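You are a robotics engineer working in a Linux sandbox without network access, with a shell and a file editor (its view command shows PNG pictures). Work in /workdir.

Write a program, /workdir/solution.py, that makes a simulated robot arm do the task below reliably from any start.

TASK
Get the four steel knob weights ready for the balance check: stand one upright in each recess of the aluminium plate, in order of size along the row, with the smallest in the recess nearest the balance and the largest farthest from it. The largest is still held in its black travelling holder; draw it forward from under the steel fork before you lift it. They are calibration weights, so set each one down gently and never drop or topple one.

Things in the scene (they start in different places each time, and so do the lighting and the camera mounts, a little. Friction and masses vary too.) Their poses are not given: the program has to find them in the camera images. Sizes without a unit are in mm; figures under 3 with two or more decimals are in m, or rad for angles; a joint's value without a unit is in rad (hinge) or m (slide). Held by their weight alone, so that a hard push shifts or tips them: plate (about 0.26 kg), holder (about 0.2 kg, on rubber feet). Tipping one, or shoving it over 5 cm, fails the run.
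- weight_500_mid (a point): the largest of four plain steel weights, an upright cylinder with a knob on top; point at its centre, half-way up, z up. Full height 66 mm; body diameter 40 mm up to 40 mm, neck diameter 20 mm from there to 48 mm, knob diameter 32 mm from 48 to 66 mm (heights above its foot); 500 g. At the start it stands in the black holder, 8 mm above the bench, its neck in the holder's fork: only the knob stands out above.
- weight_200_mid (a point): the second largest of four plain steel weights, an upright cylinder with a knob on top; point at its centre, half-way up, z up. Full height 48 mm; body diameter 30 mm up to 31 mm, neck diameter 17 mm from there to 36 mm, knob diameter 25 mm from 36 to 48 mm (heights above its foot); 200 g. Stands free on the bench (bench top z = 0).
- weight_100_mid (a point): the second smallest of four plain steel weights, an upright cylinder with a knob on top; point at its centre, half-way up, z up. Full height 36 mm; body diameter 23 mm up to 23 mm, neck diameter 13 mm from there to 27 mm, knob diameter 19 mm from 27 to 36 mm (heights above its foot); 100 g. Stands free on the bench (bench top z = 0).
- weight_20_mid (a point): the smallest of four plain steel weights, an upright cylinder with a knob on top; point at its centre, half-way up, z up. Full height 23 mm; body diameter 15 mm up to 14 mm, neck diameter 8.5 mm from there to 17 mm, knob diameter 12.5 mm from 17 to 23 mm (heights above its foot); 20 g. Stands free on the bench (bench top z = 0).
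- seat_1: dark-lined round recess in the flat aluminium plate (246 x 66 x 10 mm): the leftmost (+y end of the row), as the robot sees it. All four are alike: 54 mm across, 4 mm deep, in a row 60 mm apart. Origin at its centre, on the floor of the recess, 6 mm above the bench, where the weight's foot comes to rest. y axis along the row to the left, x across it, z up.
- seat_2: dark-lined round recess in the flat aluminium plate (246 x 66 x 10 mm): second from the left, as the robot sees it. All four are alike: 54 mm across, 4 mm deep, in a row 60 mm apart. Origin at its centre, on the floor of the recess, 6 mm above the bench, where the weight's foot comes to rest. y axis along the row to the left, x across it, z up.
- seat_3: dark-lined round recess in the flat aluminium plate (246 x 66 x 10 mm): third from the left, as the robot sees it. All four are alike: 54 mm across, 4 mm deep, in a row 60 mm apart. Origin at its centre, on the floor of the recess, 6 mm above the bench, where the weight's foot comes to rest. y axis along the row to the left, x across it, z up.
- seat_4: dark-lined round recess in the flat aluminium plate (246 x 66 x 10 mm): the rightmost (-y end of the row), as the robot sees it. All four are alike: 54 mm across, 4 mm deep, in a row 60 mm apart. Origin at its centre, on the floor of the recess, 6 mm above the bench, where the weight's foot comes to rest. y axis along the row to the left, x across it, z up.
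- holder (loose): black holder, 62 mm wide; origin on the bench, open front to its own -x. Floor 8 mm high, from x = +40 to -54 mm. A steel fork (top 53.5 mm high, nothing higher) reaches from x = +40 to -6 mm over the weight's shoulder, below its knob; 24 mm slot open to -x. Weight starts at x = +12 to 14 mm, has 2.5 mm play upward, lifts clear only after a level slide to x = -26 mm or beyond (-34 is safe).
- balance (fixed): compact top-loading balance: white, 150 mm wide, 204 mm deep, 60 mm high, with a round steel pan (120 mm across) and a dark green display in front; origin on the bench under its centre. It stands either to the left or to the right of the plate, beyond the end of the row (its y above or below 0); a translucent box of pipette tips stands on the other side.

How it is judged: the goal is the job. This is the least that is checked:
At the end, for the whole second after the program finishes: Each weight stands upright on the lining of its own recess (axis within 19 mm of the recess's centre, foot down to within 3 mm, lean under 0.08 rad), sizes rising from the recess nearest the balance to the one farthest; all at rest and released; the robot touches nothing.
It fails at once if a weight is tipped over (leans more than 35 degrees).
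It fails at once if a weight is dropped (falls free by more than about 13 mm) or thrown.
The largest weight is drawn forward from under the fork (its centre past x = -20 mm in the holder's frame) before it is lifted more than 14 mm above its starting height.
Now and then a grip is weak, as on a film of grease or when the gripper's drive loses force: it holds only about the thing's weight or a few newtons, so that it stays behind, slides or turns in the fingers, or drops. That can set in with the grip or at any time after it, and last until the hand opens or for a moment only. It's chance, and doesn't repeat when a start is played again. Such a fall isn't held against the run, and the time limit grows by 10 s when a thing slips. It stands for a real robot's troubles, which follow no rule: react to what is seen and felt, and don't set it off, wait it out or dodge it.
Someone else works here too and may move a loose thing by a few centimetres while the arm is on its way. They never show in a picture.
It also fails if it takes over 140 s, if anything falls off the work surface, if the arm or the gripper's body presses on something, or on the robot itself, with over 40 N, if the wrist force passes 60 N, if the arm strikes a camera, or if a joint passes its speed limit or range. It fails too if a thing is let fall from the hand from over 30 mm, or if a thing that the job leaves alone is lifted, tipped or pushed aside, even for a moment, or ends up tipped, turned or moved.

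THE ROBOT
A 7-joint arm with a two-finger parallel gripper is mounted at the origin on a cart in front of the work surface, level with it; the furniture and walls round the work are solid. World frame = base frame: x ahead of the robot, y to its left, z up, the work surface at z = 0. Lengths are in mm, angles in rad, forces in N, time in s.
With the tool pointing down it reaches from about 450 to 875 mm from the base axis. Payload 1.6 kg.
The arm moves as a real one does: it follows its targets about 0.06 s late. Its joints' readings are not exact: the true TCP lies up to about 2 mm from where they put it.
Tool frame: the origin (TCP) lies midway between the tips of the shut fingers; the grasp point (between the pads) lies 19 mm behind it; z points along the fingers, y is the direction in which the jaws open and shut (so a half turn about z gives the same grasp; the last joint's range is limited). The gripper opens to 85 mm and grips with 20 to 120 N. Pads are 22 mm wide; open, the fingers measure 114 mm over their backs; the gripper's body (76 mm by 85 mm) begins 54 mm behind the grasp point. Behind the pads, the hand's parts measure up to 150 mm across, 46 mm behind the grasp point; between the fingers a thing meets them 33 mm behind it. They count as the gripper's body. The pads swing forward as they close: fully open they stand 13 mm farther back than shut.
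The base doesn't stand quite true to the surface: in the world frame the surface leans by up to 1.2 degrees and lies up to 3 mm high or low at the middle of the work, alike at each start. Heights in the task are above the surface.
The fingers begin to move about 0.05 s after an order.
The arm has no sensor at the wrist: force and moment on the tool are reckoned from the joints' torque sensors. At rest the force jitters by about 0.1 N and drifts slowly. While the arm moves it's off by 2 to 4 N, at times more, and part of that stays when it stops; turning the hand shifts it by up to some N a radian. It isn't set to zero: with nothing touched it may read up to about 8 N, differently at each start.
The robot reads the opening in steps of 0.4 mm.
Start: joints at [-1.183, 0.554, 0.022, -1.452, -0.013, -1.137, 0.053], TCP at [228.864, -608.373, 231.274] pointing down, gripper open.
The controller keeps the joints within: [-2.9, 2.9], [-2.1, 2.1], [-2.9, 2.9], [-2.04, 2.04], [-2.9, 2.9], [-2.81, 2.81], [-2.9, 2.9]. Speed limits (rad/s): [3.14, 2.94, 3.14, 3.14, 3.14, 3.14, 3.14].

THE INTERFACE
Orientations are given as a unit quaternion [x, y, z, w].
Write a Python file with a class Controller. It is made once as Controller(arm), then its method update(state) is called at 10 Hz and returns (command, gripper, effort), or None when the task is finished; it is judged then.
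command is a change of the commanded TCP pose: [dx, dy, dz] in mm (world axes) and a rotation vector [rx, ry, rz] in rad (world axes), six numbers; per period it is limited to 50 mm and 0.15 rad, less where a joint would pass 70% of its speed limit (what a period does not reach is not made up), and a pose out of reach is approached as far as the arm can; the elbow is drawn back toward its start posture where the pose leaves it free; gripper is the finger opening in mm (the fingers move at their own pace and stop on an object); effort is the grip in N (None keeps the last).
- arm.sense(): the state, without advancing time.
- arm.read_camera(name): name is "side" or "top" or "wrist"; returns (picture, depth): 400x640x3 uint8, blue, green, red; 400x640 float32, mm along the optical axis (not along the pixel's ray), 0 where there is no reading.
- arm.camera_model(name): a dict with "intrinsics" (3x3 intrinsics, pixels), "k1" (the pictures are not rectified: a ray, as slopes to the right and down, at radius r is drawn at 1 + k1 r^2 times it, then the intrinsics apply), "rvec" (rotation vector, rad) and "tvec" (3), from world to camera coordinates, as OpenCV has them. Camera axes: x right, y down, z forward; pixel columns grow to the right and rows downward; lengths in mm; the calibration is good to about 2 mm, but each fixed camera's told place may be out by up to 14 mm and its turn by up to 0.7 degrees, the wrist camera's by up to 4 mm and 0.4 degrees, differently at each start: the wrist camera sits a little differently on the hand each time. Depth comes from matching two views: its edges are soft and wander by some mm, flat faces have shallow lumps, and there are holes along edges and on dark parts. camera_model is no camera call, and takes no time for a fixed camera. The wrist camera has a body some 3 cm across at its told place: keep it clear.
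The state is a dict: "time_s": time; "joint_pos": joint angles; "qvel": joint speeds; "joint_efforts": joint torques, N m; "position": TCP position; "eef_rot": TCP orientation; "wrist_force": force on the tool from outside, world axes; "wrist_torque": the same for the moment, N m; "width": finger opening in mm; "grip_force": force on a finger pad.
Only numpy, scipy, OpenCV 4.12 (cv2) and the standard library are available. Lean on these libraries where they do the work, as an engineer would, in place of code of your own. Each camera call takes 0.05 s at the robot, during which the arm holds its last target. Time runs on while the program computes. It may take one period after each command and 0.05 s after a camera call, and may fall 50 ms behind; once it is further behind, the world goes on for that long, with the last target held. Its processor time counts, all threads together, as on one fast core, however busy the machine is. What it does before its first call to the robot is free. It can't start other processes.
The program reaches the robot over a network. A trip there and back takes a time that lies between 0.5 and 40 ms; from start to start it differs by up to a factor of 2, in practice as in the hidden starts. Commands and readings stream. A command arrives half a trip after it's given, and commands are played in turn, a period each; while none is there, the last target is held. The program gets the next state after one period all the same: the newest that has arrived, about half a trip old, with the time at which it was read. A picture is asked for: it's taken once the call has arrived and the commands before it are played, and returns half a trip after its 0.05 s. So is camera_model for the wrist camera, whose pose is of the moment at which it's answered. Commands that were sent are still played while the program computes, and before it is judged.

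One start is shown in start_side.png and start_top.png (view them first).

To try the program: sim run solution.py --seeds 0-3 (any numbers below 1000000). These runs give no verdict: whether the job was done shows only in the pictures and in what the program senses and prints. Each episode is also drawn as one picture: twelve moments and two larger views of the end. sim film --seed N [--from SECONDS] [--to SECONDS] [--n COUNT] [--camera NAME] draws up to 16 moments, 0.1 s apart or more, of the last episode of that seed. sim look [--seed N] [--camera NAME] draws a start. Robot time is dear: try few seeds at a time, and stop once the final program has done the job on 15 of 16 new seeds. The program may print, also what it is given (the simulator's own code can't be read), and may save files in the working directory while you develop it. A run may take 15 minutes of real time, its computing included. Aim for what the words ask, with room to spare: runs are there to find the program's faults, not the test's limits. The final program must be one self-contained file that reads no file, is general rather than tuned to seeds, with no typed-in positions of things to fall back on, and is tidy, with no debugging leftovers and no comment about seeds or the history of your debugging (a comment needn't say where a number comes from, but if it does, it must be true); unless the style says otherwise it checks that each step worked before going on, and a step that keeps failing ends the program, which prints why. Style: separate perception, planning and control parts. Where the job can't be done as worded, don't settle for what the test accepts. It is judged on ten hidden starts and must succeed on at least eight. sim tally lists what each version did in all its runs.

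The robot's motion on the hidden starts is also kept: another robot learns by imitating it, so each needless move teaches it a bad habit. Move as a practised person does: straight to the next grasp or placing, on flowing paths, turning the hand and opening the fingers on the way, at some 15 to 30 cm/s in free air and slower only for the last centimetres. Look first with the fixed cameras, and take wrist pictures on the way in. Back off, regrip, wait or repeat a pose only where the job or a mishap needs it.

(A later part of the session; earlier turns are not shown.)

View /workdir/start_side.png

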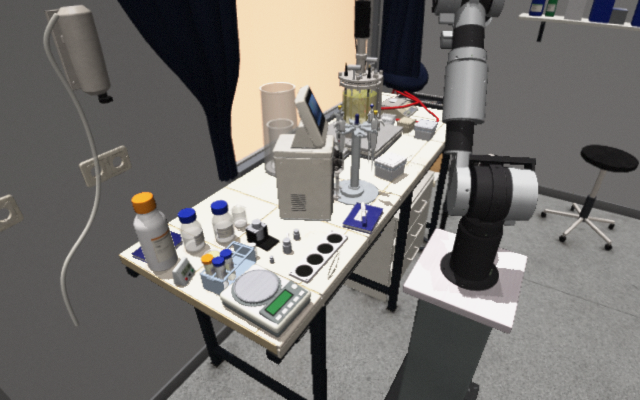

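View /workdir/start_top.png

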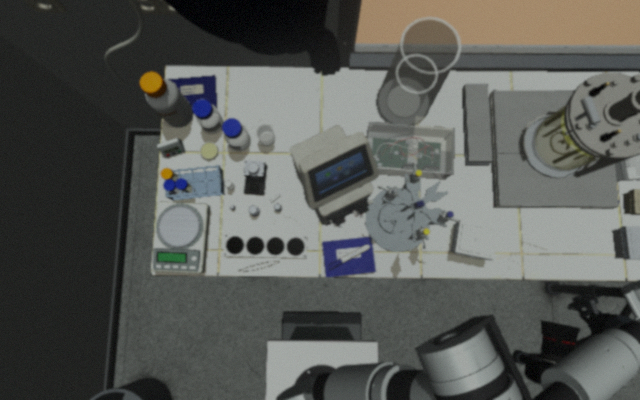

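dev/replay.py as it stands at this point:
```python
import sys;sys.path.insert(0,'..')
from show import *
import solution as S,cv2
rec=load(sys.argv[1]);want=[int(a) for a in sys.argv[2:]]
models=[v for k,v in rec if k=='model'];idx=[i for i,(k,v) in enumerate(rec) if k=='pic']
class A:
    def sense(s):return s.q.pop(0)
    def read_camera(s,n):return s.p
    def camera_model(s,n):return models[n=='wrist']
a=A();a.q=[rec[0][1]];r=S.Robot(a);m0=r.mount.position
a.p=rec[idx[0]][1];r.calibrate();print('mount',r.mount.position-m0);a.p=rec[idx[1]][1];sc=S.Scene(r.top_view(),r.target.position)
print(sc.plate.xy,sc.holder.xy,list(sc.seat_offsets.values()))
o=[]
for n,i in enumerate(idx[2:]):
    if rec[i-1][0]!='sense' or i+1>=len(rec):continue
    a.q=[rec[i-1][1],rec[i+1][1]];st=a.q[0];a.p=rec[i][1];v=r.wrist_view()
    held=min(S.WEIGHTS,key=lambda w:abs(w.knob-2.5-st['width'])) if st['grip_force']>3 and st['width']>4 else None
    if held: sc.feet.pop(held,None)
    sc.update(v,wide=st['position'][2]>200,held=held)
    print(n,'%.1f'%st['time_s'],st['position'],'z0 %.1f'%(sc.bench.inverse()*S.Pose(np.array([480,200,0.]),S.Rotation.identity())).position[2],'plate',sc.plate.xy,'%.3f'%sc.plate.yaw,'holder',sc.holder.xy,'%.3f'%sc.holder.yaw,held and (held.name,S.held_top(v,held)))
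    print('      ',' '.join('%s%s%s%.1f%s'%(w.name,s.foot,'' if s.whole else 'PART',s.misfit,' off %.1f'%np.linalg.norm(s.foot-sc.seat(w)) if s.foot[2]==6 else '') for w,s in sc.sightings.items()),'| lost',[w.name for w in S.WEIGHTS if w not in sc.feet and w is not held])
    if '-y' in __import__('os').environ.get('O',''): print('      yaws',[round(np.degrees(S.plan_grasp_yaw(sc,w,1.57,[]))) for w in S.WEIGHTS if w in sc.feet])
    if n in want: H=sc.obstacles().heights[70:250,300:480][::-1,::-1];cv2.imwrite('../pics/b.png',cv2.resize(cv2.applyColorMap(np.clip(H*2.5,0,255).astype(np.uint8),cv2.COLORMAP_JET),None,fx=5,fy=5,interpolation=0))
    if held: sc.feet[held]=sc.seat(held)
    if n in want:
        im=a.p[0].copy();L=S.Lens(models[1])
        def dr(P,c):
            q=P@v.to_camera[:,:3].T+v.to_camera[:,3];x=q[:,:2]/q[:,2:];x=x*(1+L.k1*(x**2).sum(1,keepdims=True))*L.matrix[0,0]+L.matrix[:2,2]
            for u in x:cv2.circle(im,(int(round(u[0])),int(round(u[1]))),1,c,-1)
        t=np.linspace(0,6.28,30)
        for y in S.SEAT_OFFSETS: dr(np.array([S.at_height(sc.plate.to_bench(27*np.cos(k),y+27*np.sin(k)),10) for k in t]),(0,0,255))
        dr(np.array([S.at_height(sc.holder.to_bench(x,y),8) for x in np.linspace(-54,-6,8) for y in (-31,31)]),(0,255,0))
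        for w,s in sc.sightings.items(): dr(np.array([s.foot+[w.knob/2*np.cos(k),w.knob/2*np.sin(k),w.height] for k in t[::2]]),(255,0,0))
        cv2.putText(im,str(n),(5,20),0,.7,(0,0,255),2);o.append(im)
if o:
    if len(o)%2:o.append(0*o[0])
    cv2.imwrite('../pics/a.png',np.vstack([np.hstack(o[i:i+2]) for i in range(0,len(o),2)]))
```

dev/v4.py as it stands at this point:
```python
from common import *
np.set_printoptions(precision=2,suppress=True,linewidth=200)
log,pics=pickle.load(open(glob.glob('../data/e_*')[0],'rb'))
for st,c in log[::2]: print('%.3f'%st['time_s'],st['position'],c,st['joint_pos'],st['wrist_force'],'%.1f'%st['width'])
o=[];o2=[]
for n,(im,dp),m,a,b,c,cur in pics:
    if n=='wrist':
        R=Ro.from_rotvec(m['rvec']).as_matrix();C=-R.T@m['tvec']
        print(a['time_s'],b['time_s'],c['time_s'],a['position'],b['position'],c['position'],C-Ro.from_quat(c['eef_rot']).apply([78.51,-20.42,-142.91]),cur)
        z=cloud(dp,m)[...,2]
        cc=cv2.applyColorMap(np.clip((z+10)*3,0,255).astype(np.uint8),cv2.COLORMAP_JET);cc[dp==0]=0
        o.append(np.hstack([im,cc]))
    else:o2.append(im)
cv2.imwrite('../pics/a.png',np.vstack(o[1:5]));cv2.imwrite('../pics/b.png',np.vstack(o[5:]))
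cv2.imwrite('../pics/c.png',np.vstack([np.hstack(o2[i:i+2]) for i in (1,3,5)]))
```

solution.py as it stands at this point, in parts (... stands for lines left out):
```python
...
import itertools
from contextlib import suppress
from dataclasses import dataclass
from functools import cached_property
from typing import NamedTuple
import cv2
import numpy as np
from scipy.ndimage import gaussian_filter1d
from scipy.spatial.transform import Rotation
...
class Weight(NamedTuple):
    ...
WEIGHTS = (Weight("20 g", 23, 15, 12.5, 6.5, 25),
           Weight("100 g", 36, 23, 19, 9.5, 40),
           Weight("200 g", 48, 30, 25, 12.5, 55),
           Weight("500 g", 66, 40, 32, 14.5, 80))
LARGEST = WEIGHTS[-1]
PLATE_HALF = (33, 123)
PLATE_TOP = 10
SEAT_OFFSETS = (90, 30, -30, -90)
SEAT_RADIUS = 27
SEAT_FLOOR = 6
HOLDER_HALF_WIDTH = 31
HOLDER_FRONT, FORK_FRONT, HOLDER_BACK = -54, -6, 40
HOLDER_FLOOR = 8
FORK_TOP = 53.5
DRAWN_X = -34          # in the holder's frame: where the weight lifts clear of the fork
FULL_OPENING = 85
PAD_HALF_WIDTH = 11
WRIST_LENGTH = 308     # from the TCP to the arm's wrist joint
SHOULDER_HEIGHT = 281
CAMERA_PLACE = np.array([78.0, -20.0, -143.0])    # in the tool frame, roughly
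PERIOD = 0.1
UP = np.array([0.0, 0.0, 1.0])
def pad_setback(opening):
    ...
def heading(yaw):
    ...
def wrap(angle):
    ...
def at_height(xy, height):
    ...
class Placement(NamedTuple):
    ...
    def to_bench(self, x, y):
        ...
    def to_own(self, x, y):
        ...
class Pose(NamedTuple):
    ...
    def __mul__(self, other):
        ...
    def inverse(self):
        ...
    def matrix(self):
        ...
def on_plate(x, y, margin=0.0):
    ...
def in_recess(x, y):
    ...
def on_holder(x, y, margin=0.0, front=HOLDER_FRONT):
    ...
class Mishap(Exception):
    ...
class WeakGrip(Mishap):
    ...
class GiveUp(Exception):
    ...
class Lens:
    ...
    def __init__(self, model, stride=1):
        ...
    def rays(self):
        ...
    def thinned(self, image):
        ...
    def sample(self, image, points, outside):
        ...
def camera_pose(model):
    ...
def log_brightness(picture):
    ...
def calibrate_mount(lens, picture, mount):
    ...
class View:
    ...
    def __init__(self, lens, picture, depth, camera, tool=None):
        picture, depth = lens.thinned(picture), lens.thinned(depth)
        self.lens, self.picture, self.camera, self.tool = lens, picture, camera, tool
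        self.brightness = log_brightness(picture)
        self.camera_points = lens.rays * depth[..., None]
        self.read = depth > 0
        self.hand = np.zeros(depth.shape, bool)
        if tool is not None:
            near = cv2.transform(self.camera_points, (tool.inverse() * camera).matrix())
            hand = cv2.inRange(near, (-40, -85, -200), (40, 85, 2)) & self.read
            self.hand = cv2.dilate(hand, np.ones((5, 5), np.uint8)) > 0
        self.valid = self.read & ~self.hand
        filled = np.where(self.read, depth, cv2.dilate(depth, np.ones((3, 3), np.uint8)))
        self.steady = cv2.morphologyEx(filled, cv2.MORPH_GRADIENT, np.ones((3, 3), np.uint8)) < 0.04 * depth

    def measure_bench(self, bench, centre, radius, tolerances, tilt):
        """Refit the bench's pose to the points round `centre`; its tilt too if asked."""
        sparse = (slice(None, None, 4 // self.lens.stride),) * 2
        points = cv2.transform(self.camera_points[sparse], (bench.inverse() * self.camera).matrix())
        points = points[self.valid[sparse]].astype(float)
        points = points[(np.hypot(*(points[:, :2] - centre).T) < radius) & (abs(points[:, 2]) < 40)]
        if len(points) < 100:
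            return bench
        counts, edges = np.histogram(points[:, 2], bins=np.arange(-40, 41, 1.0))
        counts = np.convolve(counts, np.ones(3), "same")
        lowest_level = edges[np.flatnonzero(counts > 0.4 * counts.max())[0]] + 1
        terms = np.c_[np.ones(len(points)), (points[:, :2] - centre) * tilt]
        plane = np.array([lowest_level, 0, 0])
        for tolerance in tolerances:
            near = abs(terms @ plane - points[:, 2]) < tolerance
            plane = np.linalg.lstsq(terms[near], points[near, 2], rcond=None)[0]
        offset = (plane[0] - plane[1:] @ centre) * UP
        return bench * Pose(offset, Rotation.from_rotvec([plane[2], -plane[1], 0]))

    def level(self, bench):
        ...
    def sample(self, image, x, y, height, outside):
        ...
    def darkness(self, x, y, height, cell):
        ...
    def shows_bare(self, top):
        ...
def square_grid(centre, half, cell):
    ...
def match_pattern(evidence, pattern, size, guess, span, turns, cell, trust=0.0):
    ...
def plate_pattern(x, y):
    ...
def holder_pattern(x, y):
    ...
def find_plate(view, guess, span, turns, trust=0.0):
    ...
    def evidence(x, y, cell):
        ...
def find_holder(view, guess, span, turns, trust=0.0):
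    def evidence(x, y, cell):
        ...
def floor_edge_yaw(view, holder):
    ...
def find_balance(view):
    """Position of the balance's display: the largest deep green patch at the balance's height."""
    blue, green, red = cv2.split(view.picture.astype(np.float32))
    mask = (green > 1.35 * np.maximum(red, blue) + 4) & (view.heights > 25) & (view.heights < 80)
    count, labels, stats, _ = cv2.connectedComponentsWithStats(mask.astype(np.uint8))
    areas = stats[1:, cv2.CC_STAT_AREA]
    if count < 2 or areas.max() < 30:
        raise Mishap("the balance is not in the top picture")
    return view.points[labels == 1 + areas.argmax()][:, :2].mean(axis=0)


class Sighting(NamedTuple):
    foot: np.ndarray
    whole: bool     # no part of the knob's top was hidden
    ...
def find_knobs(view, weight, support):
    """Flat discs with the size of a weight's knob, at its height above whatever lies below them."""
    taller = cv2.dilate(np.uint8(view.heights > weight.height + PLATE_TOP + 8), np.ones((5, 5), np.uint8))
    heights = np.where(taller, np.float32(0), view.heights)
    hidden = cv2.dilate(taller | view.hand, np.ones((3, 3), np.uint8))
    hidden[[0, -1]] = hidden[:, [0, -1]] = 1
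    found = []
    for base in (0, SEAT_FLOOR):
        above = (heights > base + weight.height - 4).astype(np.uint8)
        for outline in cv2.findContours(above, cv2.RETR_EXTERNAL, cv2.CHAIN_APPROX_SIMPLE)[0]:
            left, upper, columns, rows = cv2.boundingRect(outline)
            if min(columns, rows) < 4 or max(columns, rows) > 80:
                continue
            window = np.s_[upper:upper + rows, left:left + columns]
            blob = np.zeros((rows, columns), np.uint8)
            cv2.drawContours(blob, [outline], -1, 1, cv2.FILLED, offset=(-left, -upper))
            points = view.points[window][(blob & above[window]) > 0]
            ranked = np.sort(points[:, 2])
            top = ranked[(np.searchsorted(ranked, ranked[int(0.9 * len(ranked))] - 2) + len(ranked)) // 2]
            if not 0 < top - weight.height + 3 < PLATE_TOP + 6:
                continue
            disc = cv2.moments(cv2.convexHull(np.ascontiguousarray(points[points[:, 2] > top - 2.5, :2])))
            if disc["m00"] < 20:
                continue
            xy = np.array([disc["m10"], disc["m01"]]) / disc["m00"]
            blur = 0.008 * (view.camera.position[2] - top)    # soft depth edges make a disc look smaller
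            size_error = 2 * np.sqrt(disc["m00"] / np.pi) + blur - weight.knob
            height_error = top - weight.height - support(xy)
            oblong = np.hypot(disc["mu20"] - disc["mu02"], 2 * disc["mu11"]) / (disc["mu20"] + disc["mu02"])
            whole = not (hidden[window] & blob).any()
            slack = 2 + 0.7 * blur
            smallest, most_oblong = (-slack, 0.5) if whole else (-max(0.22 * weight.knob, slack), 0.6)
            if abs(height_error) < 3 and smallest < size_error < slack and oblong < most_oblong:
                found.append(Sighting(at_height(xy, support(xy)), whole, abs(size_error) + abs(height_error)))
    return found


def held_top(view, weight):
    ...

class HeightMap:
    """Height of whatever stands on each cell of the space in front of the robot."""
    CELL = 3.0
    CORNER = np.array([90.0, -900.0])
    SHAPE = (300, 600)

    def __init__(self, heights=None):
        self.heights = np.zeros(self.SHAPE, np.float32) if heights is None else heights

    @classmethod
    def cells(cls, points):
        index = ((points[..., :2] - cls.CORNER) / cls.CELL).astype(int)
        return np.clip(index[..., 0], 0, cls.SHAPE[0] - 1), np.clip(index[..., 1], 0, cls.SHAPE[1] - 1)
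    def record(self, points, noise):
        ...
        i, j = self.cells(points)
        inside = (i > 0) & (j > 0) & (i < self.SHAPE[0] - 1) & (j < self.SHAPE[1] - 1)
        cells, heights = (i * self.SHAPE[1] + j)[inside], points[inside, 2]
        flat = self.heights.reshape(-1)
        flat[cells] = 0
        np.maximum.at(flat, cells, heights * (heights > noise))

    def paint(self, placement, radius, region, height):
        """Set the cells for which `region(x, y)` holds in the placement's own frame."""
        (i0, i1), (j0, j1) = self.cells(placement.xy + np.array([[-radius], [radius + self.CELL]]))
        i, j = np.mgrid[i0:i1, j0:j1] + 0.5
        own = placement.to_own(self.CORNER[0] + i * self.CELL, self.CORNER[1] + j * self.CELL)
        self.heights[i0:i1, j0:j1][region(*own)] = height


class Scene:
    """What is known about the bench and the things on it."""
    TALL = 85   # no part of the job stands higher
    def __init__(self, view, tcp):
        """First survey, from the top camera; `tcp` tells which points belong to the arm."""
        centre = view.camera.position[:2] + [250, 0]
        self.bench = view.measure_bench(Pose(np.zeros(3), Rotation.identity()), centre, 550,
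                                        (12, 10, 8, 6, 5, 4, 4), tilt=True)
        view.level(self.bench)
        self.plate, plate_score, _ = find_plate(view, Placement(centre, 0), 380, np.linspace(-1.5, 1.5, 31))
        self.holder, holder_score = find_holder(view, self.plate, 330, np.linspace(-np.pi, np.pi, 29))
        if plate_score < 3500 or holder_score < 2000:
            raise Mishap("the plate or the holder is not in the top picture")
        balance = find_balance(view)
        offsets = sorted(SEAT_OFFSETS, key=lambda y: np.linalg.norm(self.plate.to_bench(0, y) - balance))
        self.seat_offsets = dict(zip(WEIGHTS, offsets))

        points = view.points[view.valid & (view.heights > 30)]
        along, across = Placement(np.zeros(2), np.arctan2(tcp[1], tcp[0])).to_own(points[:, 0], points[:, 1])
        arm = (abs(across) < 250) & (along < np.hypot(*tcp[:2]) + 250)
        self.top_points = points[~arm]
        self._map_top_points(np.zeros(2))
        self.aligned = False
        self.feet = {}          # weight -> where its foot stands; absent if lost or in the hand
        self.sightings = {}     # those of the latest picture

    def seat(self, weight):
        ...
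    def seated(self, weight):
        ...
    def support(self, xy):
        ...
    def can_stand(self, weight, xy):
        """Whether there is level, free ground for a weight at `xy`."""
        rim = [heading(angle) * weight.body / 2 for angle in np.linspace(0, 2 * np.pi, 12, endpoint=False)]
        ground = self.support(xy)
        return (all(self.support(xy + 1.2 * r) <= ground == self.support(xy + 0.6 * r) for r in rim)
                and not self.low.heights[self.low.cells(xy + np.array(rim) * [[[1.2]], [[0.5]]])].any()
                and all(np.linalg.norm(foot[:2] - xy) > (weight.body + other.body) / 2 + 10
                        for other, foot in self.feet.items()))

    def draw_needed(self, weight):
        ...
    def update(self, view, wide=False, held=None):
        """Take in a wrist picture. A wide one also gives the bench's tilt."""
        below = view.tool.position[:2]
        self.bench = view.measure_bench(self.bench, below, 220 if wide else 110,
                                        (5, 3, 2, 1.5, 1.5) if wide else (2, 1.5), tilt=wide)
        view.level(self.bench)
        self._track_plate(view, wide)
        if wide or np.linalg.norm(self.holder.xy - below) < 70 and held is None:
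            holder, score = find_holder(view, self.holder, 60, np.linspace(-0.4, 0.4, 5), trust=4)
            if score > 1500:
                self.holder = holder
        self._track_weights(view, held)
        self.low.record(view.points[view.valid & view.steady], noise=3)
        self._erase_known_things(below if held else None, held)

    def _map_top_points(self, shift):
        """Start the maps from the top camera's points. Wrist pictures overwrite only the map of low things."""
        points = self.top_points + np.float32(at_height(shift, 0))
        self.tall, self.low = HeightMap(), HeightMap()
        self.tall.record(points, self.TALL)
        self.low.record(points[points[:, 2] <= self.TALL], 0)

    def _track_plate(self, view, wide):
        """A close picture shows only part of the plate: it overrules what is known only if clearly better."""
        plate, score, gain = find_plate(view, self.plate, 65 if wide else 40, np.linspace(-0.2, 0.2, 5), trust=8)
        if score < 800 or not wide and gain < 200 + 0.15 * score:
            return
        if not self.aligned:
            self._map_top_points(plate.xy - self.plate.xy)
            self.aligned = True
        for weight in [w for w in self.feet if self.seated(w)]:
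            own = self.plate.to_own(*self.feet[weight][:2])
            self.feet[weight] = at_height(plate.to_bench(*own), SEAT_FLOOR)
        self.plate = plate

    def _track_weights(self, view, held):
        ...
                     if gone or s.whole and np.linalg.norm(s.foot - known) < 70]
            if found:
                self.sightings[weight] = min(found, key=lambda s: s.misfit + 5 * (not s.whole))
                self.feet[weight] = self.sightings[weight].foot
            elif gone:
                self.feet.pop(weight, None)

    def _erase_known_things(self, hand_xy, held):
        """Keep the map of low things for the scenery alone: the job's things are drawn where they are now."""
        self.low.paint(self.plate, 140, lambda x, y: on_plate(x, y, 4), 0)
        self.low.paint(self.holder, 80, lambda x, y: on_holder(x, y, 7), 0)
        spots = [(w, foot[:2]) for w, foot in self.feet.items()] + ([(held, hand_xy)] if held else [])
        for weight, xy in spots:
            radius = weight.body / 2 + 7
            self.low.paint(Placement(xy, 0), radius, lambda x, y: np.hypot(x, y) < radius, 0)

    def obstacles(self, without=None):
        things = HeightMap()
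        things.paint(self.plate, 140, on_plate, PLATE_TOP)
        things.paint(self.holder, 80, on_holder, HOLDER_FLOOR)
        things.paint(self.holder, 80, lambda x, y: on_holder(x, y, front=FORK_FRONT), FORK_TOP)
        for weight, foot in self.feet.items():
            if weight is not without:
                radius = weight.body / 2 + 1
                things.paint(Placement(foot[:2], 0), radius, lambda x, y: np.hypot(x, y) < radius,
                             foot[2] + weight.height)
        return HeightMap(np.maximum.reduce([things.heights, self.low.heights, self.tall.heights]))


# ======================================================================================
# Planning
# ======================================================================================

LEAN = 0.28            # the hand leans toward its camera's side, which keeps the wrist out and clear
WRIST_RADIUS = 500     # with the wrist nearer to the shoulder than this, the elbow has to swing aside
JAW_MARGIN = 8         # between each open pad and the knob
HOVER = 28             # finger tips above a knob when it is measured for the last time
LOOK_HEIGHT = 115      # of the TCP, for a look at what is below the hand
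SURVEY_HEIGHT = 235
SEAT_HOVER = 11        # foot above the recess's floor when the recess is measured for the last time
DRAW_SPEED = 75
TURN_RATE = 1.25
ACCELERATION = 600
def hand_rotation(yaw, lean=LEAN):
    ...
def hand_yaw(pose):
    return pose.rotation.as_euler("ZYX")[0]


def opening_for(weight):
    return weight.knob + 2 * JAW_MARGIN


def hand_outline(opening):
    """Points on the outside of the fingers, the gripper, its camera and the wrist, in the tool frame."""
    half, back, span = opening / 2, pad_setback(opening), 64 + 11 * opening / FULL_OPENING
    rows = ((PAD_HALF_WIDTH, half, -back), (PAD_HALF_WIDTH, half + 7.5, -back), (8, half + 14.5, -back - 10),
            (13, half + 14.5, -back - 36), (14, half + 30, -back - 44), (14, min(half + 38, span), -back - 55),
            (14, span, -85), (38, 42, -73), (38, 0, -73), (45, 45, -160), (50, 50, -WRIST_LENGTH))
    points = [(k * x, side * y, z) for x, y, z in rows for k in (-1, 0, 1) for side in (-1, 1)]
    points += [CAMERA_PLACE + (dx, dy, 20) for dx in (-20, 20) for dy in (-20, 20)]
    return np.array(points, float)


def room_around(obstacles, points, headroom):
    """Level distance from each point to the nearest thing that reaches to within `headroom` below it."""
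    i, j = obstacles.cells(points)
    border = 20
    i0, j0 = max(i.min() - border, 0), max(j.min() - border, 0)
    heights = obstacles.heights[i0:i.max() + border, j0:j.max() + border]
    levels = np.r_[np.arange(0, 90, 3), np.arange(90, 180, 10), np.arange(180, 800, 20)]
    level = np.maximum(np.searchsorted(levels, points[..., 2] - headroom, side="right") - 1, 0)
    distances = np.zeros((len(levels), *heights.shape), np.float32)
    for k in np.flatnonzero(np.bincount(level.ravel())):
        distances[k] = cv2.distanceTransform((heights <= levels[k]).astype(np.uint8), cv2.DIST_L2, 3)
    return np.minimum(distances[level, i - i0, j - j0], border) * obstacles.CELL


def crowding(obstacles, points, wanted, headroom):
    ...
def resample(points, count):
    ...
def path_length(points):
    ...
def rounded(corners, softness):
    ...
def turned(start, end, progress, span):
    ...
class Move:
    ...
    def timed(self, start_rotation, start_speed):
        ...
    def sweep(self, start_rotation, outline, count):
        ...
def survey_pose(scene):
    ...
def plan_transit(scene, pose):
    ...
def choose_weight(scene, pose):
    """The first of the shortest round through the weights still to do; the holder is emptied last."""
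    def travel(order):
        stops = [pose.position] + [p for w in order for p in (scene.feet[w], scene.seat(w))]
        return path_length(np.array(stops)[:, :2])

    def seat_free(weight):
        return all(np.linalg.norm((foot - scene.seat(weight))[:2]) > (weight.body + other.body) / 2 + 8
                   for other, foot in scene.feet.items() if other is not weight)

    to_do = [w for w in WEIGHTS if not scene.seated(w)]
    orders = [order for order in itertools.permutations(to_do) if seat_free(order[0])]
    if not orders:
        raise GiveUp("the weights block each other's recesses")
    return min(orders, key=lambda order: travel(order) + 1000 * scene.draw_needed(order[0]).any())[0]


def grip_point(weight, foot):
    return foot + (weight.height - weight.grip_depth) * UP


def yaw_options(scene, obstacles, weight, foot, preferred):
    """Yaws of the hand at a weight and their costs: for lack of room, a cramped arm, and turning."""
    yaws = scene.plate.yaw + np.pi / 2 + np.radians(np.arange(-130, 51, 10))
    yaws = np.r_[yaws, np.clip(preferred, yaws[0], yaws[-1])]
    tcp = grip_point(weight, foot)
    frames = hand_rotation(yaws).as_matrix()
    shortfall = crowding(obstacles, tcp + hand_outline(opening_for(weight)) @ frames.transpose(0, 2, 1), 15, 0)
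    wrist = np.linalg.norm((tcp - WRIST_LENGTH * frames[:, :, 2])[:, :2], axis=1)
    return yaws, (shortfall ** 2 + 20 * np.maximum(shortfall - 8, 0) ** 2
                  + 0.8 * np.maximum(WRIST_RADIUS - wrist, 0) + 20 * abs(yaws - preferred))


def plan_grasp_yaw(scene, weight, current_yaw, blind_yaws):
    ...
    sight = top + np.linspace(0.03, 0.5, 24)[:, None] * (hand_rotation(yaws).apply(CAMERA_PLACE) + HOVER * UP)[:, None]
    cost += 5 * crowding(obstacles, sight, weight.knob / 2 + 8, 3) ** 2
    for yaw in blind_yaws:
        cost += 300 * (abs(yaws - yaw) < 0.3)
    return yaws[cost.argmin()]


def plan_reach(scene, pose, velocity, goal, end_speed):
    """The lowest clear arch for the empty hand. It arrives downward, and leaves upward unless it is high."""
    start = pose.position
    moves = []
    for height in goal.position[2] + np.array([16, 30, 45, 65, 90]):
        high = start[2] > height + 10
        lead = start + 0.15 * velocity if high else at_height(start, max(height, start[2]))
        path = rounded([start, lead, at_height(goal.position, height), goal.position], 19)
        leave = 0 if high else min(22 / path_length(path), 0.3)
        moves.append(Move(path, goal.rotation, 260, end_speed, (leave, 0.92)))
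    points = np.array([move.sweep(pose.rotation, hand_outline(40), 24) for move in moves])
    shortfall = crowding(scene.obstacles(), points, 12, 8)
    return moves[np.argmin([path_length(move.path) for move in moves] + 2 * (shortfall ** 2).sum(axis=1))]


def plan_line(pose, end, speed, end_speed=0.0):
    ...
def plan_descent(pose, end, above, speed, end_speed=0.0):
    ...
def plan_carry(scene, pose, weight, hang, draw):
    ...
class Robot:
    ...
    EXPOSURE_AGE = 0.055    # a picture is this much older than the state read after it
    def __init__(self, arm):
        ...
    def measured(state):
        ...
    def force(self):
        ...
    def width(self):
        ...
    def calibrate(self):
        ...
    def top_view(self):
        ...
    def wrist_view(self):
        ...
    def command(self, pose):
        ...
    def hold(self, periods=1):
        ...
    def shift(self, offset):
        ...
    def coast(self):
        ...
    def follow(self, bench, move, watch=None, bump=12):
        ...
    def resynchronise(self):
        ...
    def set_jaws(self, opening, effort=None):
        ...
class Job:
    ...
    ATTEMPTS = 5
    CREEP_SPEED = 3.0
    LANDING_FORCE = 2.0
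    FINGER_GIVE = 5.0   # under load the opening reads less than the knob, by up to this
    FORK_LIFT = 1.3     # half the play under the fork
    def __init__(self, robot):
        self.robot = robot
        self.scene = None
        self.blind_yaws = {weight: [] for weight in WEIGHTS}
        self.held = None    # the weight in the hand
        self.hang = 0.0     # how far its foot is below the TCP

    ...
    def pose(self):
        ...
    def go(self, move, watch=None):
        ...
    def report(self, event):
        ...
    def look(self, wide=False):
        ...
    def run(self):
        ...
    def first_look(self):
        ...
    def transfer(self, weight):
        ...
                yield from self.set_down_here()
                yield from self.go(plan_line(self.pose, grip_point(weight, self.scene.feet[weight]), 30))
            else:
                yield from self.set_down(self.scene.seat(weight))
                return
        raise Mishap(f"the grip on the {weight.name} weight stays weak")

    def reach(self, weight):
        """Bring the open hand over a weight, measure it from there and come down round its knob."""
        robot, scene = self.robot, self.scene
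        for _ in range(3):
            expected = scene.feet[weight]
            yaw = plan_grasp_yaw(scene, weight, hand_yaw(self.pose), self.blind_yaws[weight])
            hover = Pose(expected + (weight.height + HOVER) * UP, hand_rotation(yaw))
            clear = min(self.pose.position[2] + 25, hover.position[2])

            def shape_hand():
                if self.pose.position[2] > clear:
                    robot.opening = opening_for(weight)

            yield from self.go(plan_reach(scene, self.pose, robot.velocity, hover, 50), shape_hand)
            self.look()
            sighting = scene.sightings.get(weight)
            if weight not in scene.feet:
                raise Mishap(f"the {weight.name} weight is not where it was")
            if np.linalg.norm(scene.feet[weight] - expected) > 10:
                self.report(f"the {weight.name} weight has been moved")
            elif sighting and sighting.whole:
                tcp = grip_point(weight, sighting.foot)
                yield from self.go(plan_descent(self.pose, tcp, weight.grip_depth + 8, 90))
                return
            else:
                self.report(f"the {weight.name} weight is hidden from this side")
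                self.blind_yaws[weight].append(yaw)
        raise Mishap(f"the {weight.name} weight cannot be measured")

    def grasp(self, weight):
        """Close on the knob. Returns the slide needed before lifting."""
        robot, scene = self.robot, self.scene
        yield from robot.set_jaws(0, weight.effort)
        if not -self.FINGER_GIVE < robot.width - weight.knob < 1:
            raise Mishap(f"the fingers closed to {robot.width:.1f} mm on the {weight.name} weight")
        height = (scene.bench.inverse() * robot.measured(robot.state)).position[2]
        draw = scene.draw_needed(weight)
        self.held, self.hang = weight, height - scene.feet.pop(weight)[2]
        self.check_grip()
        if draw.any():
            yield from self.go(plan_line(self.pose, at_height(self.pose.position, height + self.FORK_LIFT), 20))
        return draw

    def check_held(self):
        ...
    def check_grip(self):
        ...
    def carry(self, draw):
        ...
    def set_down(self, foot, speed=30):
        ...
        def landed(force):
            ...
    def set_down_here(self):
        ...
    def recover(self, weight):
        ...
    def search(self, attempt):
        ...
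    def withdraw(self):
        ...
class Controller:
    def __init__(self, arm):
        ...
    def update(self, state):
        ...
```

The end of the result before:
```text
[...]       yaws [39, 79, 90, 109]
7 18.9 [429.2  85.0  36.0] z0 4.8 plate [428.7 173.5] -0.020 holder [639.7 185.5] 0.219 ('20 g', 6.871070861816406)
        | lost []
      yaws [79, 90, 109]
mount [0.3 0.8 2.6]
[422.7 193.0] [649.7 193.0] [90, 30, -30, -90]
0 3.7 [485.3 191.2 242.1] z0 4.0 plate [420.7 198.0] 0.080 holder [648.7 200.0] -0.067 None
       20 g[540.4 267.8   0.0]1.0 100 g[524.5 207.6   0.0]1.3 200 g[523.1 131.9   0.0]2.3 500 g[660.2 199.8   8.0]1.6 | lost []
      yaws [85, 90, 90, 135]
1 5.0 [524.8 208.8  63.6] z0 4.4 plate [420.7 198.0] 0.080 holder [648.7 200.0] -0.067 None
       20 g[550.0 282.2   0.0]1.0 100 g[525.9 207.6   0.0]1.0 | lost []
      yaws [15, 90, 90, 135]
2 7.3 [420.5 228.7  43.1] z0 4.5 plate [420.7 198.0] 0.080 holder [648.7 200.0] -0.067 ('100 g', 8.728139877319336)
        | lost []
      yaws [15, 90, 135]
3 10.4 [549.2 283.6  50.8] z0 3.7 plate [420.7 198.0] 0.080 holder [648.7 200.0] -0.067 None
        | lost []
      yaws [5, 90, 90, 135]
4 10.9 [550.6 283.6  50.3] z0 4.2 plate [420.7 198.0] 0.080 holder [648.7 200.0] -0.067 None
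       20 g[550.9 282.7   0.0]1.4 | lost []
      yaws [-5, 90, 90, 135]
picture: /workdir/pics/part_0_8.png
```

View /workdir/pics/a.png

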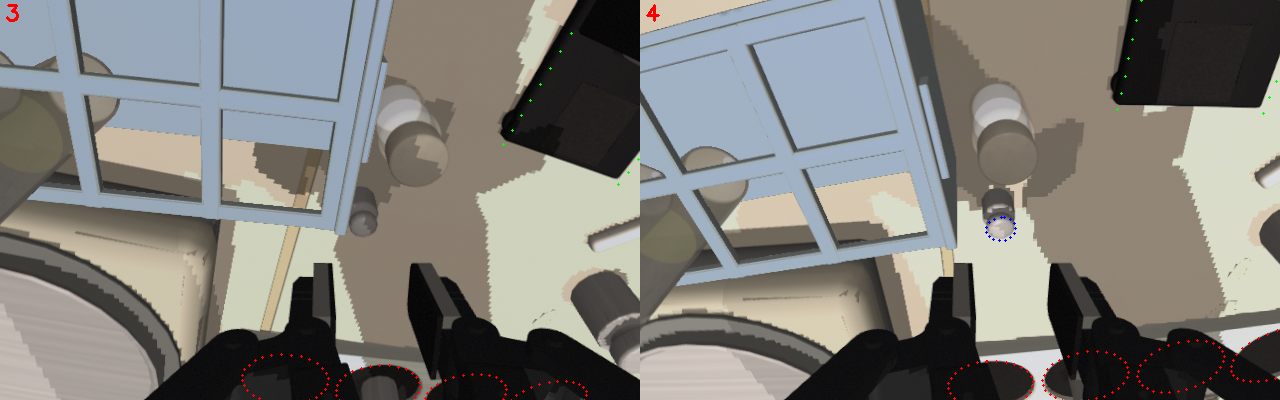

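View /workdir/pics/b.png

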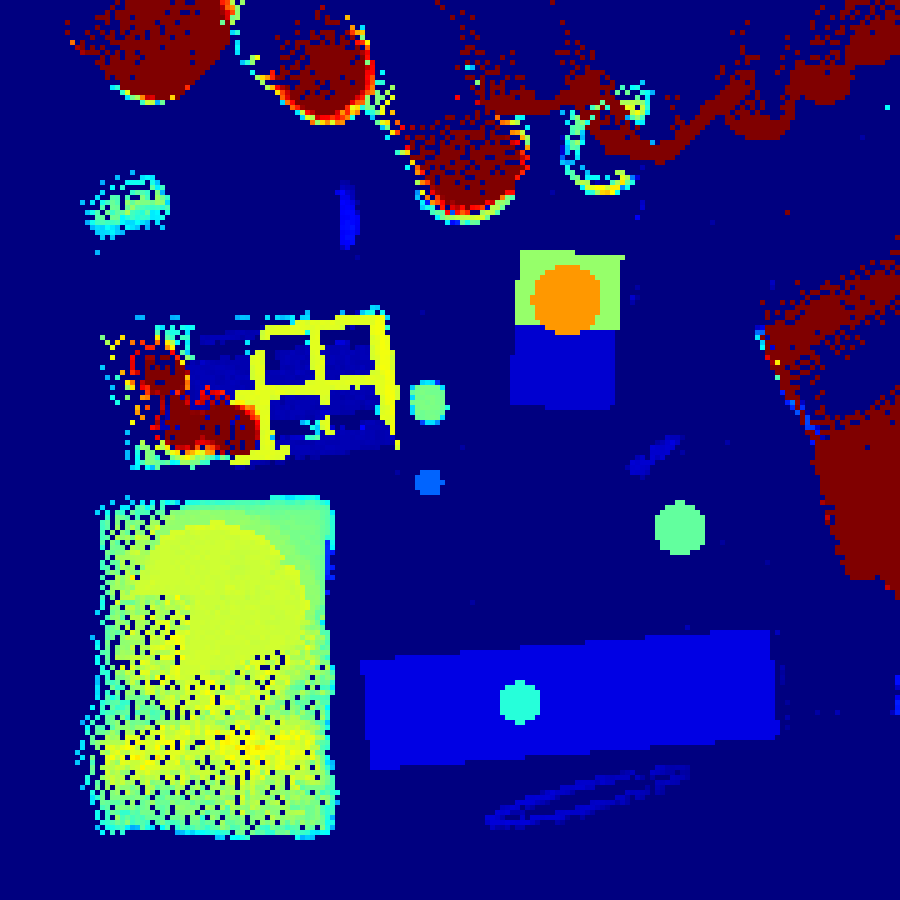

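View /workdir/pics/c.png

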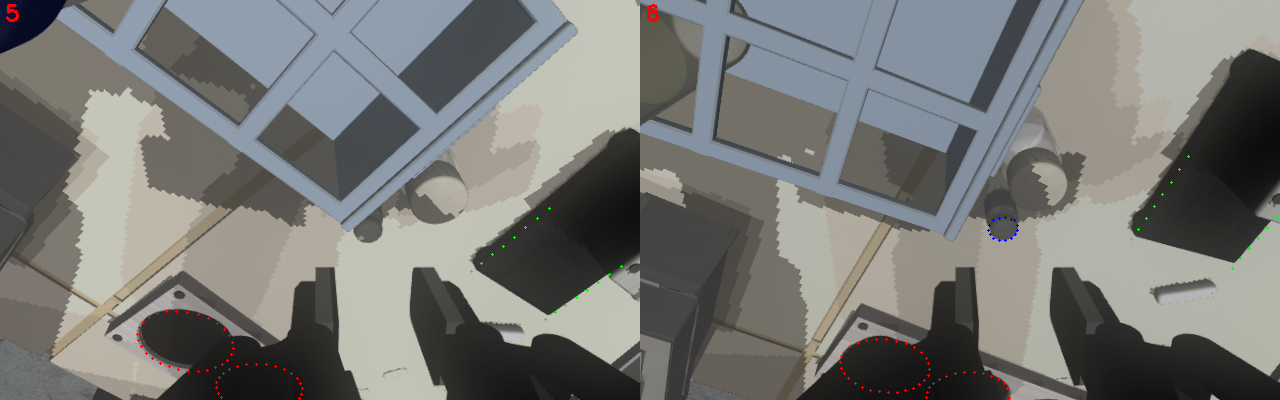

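```bash
cd /workdir; python3 - <<'E'
s=open('solution.py').read()
def rep(a,b):
    global s
    assert s.count(a)==1,(s.count(a),a)
    s=s.replace(a,b)
def between(a,b,new):
    global s
    i=s.index(a);j=s.index(b,i);s=s[:i]+new+s[j:]
between("        filled = np.where(self.read","    def measure_bench",'''        nearest = cv2.erode(np.where(self.read, depth, np.float32(1e4)), np.ones((5, 5), np.uint8))
        self.solid = self.valid & (depth < 1.04 * nearest)    # without the smear behind soft depth edges

''')
rep("            whole = not (hidden[window] & blob).any()\n","            whole = not (hidden[window] & blob).any() or size_error > -0.08 * weight.knob\n")
rep("# no part of the knob's top was hidden","# the knob's top was seen in full")
between("    def __init__(self, heights=None):","    def paint(",'''    def __init__(self, heights=None):
        self.heights = np.zeros(self.SHAPE, np.float32) if heights is None else heights

    @classmethod
    def cells(cls, points):
        """Indices of the cells under points; those beyond the map fall on its border."""
        index = ((points[..., :2] - cls.CORNER) / cls.CELL).astype(int)
        return np.clip(index[..., 0], 0, cls.SHAPE[0] - 1), np.clip(index[..., 1], 0, cls.SHAPE[1] - 1)

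    def add(self, points):
        np.maximum.at(self.heights, self.cells(points), points[:, 2])

''')
between("    def _map_top_points","    def _track_plate",'''    def _map_top_points(self, shift):
        """Map the top camera's points. Those of low things stand only until the wrist camera has seen the spot."""
        points = self.top_points + np.float32(at_height(shift, 0))
        self.tall, self.rough = HeightMap(), HeightMap()
        self.tall.add(points[points[:, 2] > self.TALL])
        self.rough.add(points[points[:, 2] <= self.TALL])

''')
rep("        self._map_top_points(np.zeros(2))\n","        self._map_top_points(np.zeros(2))\n        self.clutter = HeightMap()    # the scenery as the wrist camera has seen it\n")
rep("        self.low.record(view.points[view.valid & view.steady], noise=3)\n","        points = view.points[view.solid]\n        self.clutter.add(points[points[:, 2] > 4])\n        self.rough.heights[self.rough.cells(points)] = 0\n")
between("    def _erase_known_things","    def obstacles",'''    def _erase_known_things(self, hand_xy, held):
        """Keep the maps for the scenery alone: the job's things are drawn in where they are at the time."""
        spots = [(w, foot[:2]) for w, foot in self.feet.items()] + ([(held, hand_xy)] if held else [])
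        for layer, margin in ((self.clutter, 6), (self.rough, 14)):
            layer.paint(self.plate, 145, lambda x, y: on_plate(x, y, margin), 0)
            layer.paint(self.holder, 90, lambda x, y: on_holder(x, y, margin), 0)
            for weight, xy in spots:
                layer.paint_disc(xy, weight.body / 2 + margin, 0)

''')
rep('''                radius = weight.body / 2 + 1
                things.paint(Placement(foot[:2], 0), radius, lambda x, y: np.hypot(x, y) < radius,
                             foot[2] + weight.height)
        return HeightMap(np.maximum.reduce([things.heights, self.low.heights, self.tall.heights]))''','''                things.paint_disc(foot[:2], weight.body / 2 + 1, foot[2] + weight.height)
        for layer in (self.tall, self.rough, self.clutter):
            np.maximum(things.heights, layer.heights, out=things.heights)
        return things''')
rep('''    def __init__(self, heights=None):
        self.heights = np.zeros(self.SHAPE, np.float32) if heights is None else heights''','''    def __init__(self):
        self.heights = np.zeros(self.SHAPE, np.float32)''')
rep("[region(*own)] = height\n","[region(*own)] = height\n\n    def paint_disc(self, xy, radius, height):\n        self.paint(Placement(xy, 0), radius, lambda x, y: np.hypot(x, y) < radius, height)\n")
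s=s.replace("self.low.heights[self.low.cells(","self.clutter.heights[HeightMap.cells(").replace("scene.low","scene.clutter")
rep("JAW_MARGIN = 8 ","JAW_MARGIN = 7 ")
rep("HOVER = 28             # finger tips above a knob when it is measured for the last time","HOVERS = np.array([28, 55, 85])    # finger tips above a knob when it is measured for the last time\nLEAST_ROOM = 3         # round the open hand, for it to come down on a weight")
between("def hand_outline","def room_around",'''def hand_outline(opening, fine=False):
    """Points on the outside of the fingers, the gripper, its camera and the wrist, in the tool frame."""
    half, back, span = opening / 2, pad_setback(opening), 64 + 11 * opening / FULL_OPENING
    finger = np.array([(PAD_HALF_WIDTH, half, -back), (PAD_HALF_WIDTH, half + 7.5, -back),
                       (9, half + 14.5, -back - 10), (13, half + 14.5, -back - 36), (14, half + 30, -back - 44),
                       (14, min(half + 38, span), -back - 55), (14, span, -85)])
    rows = np.vstack([resample(finger, 28) if fine else finger,
                      [(38, 42, -73), (38, 21, -73), (38, 0, -73), (45, 45, -160), (50, 50, -WRIST_LENGTH)]])
    mirrors = [(k, side, 1) for k in np.linspace(-1, 1, 5 if fine else 3) for side in (-1, 1)]
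    camera = CAMERA_PLACE + [(dx, dy, 20) for dx in (-20, 0, 20) for dy in (-20, 0, 20)]
    return np.vstack([(rows[:, None] * mirrors).reshape(-1, 3), camera])


''')
rep("    return min(orders, key=lambda order: travel(order) + 1000 * scene.draw_needed(order[0]).any())[0]",'''    orders.sort(key=lambda order: travel(order) + 1000 * scene.draw_needed(order[0]).any())
    free = (w for w in dict.fromkeys(order[0] for order in orders) if not scene.draw_needed(w).any())
    return next((w for w in free if not hemmed_in(w)), orders[0][0])''')
rep('''    to_do = [w''','''    def hemmed_in(weight):
        foot = scene.feet[weight]
        return any(np.linalg.norm(foot - other_foot) < other.body / 2 + 36 and other.height > weight.height
                   for other, other_foot in scene.feet.items())

    to_do = [w''')
rep('''    """The first of the shortest round through the weights still to do; the holder is emptied last."""''','''    """The first of the shortest round through the weights still to do.

    The holder is emptied last, and a weight close beside a taller one waits until that has gone.
    """''')
between("def yaw_options","def plan_reach",'''def room_for_hand(obstacles, weight, foot, yaws):
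    """Level room round the open hand at a weight's knob, for each yaw."""
    outlines = hand_outline(opening_for(weight), fine=True) @ hand_rotation(yaws).as_matrix().transpose(0, 2, 1)
    return room_around(obstacles, grip_point(weight, foot) + outlines, 1).min(axis=-1)


def yaw_options(scene, obstacles, weight, foot, preferred):
    """Yaws of the hand at a weight and their costs: for lack of room, a cramped arm, and turning."""
    yaws = np.arctan2(foot[1], foot[0]) + np.radians(np.arange(-60, 156, 10))
    yaws = np.r_[yaws, np.clip(preferred, yaws[0], yaws[-1])]
    room = room_for_hand(obstacles, weight, foot, yaws)
    wrist = grip_point(weight, foot) - WRIST_LENGTH * hand_rotation(yaws).apply(UP)
    return yaws, (np.maximum(13 - room, 0) ** 2 + 40 * np.maximum(7 - room, 0) ** 2
                  + 0.8 * np.maximum(WRIST_RADIUS - np.hypot(wrist[:, 0], wrist[:, 1]), 0) + 25 * abs(yaws - preferred))


def plan_approach(scene, weight, current_yaw, blind):
    """The hand's yaw for a grasp, and a height above the knob from which the camera has a clear view of it.

    `blind` lists the pairs from which it had none. Under the fork the jaws best lie along the draw,
    so that a pad pushes the weight out.
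    """
    obstacles, foot = scene.obstacles(weight), scene.feet[weight]
    preferred = scene.holder.yaw + np.pi / 2 if scene.draw_needed(weight).any() else current_yaw
    yaws, cost = yaw_options(scene, obstacles, weight, foot, preferred)
    to_camera = hand_rotation(yaws).apply(CAMERA_PLACE) + HOVERS[:, None, None] * UP
    sight = foot + weight.height * UP + np.linspace(0.03, 0.5, 24)[:, None] * to_camera[..., None, :]
    blocked = crowding(obstacles, sight, weight.knob / 2 + 7, 3)
    cost = cost + np.minimum(4 * blocked ** 2, 150) + 0.4 * HOVERS[:, None]
    for yaw, hover in blind:
        cost += 100 * np.outer(HOVERS <= hover, abs(yaws - yaw) < 0.3)
    row, column = np.unravel_index(cost.argmin(), cost.shape)
    return yaws[column], HOVERS[row]


''')
rep('''    return pose.rotation.as_euler("ZYX")[0]''','''    return wrap(pose.rotation.as_euler("ZYX")[0] - np.pi / 2) + np.pi / 2''')
rep("    for height in goal.position[2] + np.array([16, 30, 45, 65, 90]):\n        high = start[2] > height + 10\n","    alongside = abs(start[2] - goal.position[2]) < 6 and np.linalg.norm(velocity) > 20\n    for height in goal.position[2] + np.array([0 if alongside else 16, 30, 45, 65, 90]):\n        high = start[2] > height + 10\n")
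between("    def reach(","    def grasp(",'''    def reach(self, weight):
        """Bring the open hand over a weight, measure it from there and come down round its knob."""
        robot, scene = self.robot, self.scene
        for _ in range(4):
            expected = scene.feet[weight]
            yaw, hover = plan_approach(scene, weight, hand_yaw(self.pose), self.blind[weight])
            goal = Pose(expected + (weight.height + hover) * UP, hand_rotation(yaw))
            clear = min(self.pose.position[2] + 25, goal.position[2] - 1)

            def shape_hand():
                if self.pose.position[2] > clear:
                    robot.opening = opening_for(weight)

            yield from self.go(plan_reach(scene, self.pose, robot.velocity, goal, 50), shape_hand)
            self.look()
            sighting = scene.sightings.get(weight)
            if weight not in scene.feet:
                raise Mishap(f"the {weight.name} weight is not where it was")
            if np.linalg.norm(scene.feet[weight] - expected) > 10:
                self.report(f"the {weight.name} weight has been moved")
            elif not (sighting and sighting.whole):
                self.report(f"the {weight.name} weight is hidden from here")
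                self.blind[weight].append((yaw, hover))
            elif room_for_hand(scene.obstacles(weight), weight, sighting.foot, [yaw])[0] < LEAST_ROOM:
                self.report(f"the hand does not fit round the {weight.name} weight this way")
            else:
                yield from self.go(plan_descent(self.pose, grip_point(weight, sighting.foot), weight.grip_depth + 8, 90))
                return
        raise Mishap(f"the {weight.name} weight cannot be reached")

''')
rep("self.blind_yaws = {weight: [] for weight in WEIGHTS}","self.blind = {weight: [] for weight in WEIGHTS}    # approaches that gave no view")
open('solution.py','w').write(s)
s=open('dev/replay.py').read()
s=s.replace("[round(np.degrees(S.plan_grasp_yaw(sc,w,1.57,[]))) for w in S.WEIGHTS if w in sc.feet]","[(round(np.degrees(y)),int(h),round(float(S.room_for_hand(sc.obstacles(w),w,sc.feet[w],[y])[0]))) for w in S.WEIGHTS if w in sc.feet for y,h in [S.plan_approach(sc,w,1.57,[])]]")
open('dev/replay.py','w').write(s)
E
cd dev; O=-y python3 replay.py 2396 | head -24;O=-y python3 replay.py 2420 8 | grep yaws; cp ../pics/b.png ../pics/c.png;  O=-y python3 replay.py 2361 4; python3 -c "
import cv2,numpy as np;cv2.imwrite('../pics/b.png',np.hstack([cv2.imread('../pics/b.png'),cv2.imread('../pics/c.png')]))"
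```

View /workdir/pics/b.png

```text
mount [1.2 0.0 3.6]
[420.7 165.5] [632.7 175.5] [-90, -30, 30, 90]
0 3.9 [480.3 170.1 239.8] z0 4.0 plate [428.7 173.5] -0.020 holder [639.7 185.5] 0.219 None
       20 g[540.2 271.0   0.0]1.7 100 g[534.1 200.7   0.0]1.5 200 g[522.1 139.9   0.0]1.6 500 g[651.0 188.3   8.0]0.7 | lost []
      yaws [(117, 28, 13), (90, 28, 34), (90, 28, 38), (106, 28, 11)]
1 5.1 [533.7 201.4  62.5] z0 4.0 plate [428.7 173.5] -0.020 holder [639.7 185.5] 0.219 None
       20 g[561.1 267.8   0.0]0.3 100 g[535.1 201.2   0.0]0.9 | lost []
      yaws [(176, 28, 11), (90, 28, 34), (90, 28, 37), (106, 28, 11)]
2 7.5 [430.3 144.8  45.6] z0 4.5 plate [428.7 173.5] -0.020 holder [639.7 185.5] 0.219 ('100 g', 8.209178924560547)
        | lost []
      yaws [(176, 28, 11), (90, 28, 60), (106, 28, 11)]
3 9.9 [520.2 140.6  76.4] z0 4.7 plate [428.7 173.5] -0.020 holder [639.7 185.5] 0.219 None
       100 g[429.1 142.7   6.0]1.9 off 1.3 200 g[522.4 139.7   0.0]1.0 | lost []
      yaws [(176, 28, 11), (78, 28, 44), (90, 28, 49), (106, 28, 11)]
4 12.4 [430.8 204.8  53.5] z0 4.3 plate [428.7 173.5] -0.020 holder [639.7 185.5] 0.219 ('200 g', 11.5577392578125)
       100 g[429.4 143.9   6.0]1.5 off 1.4 | lost []
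      yaws [(176, 28, 11), (79, 28, 60), (106, 28, 11)]
5 15.5 [560.4 268.6  48.1] z0 3.3 plate [428.7 173.5] -0.020 holder [639.7 185.5] 0.219 None
        | lost []
      yaws [(176, 28, 10), (79, 28, 30), (90, 28, 52), (106, 28, 11)]
6 16.1 [561.9 269.0  50.8] z0 3.8 plate [428.7 173.5] -0.020 holder [639.7 185.5] 0.219 None
       20 g[562.8 268.9   0.0]1.0 | lost []
      yaws [(36, 85, 11), (79, 28, 30), (90, 28, 52), (106, 28, 11)]
7 18.9 [429.2  85.0  36.0] z0 4.8 plate [428.7 173.5] -0.020 holder [639.7 185.5] 0.219 ('20 g', 6.871070861816406)
      yaws [(90, 28, 34), (90, 28, 48), (90, 28, 18), (137, 28, 11)]
      yaws [(90, 28, 19), (90, 28, 45), (90, 28, 16), (137, 28, 11)]
      yaws [(90, 28, 20), (90, 28, 45), (90, 28, 16), (137, 28, 11)]
      yaws [(90, 28, 45), (90, 28, 16), (137, 28, 11)]
      yaws [(90, 28, 40), (90, 28, 45), (90, 28, 16), (137, 28, 11)]
      yaws [(90, 28, 40), (90, 28, 45), (137, 28, 11)]
      yaws [(90, 28, 40), (90, 28, 45), (80, 28, 60), (137, 28, 11)]
      yaws [(90, 28, 38), (80, 28, 60), (137, 28, 11)]
      yaws [(90, 28, 38), (90, 28, 38), (80, 28, 41), (147, 28, 17)]
      yaws [(90, 28, 37), (90, 28, 40), (80, 28, 40)]
      yaws [(90, 28, 37), (90, 28, 40), (80, 28, 32), (43, 28, 37)]
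mount [0.3 0.8 2.6]
[422.7 193.0] [649.7 193.0] [90, 30, -30, -90]
0 3.7 [485.3 191.2 242.1] z0 4.0 plate [420.7 198.0] 0.080 holder [648.7 200.0] -0.067 None
       20 g[540.4 267.8   0.0]1.0 100 g[524.5 207.6   0.0]1.3 200 g[523.1 131.9   0.0]2.3 500 g[660.2 199.8   8.0]1.6 | lost []
      yaws [(86, 28, 9), (90, 28, 40), (90, 28, 57), (127, 28, 11)]
1 5.0 [524.8 208.8  63.6] z0 4.4 plate [420.7 198.0] 0.080 holder [648.7 200.0] -0.067 None
       20 g[550.0 282.2   0.0]1.0 100 g[525.9 207.6   0.0]1.0 | lost []
      yaws [(177, 28, 9), (90, 28, 52), (90, 28, 57), (127, 28, 11)]
2 7.3 [420.5 228.7  43.1] z0 4.5 plate [420.7 198.0] 0.080 holder [648.7 200.0] -0.067 ('100 g', 8.728139877319336)
        | lost []
      yaws [(177, 28, 9), (90, 28, 60), (127, 28, 11)]
3 10.4 [549.2 283.6  50.8] z0 3.7 plate [420.7 198.0] 0.080 holder [648.7 200.0] -0.067 None
        | lost []
      yaws [(177, 28, 9), (90, 28, 60), (90, 28, 60), (127, 28, 11)]
4 10.9 [550.6 283.6  50.3] z0 4.2 plate [420.7 198.0] 0.080 holder [648.7 200.0] -0.067 None
       20 g[550.9 282.7   0.0]1.4 | lost []
      yaws [(177, 28, 9), (90, 28, 60), (90, 28, 60), (127, 28, 11)]
```

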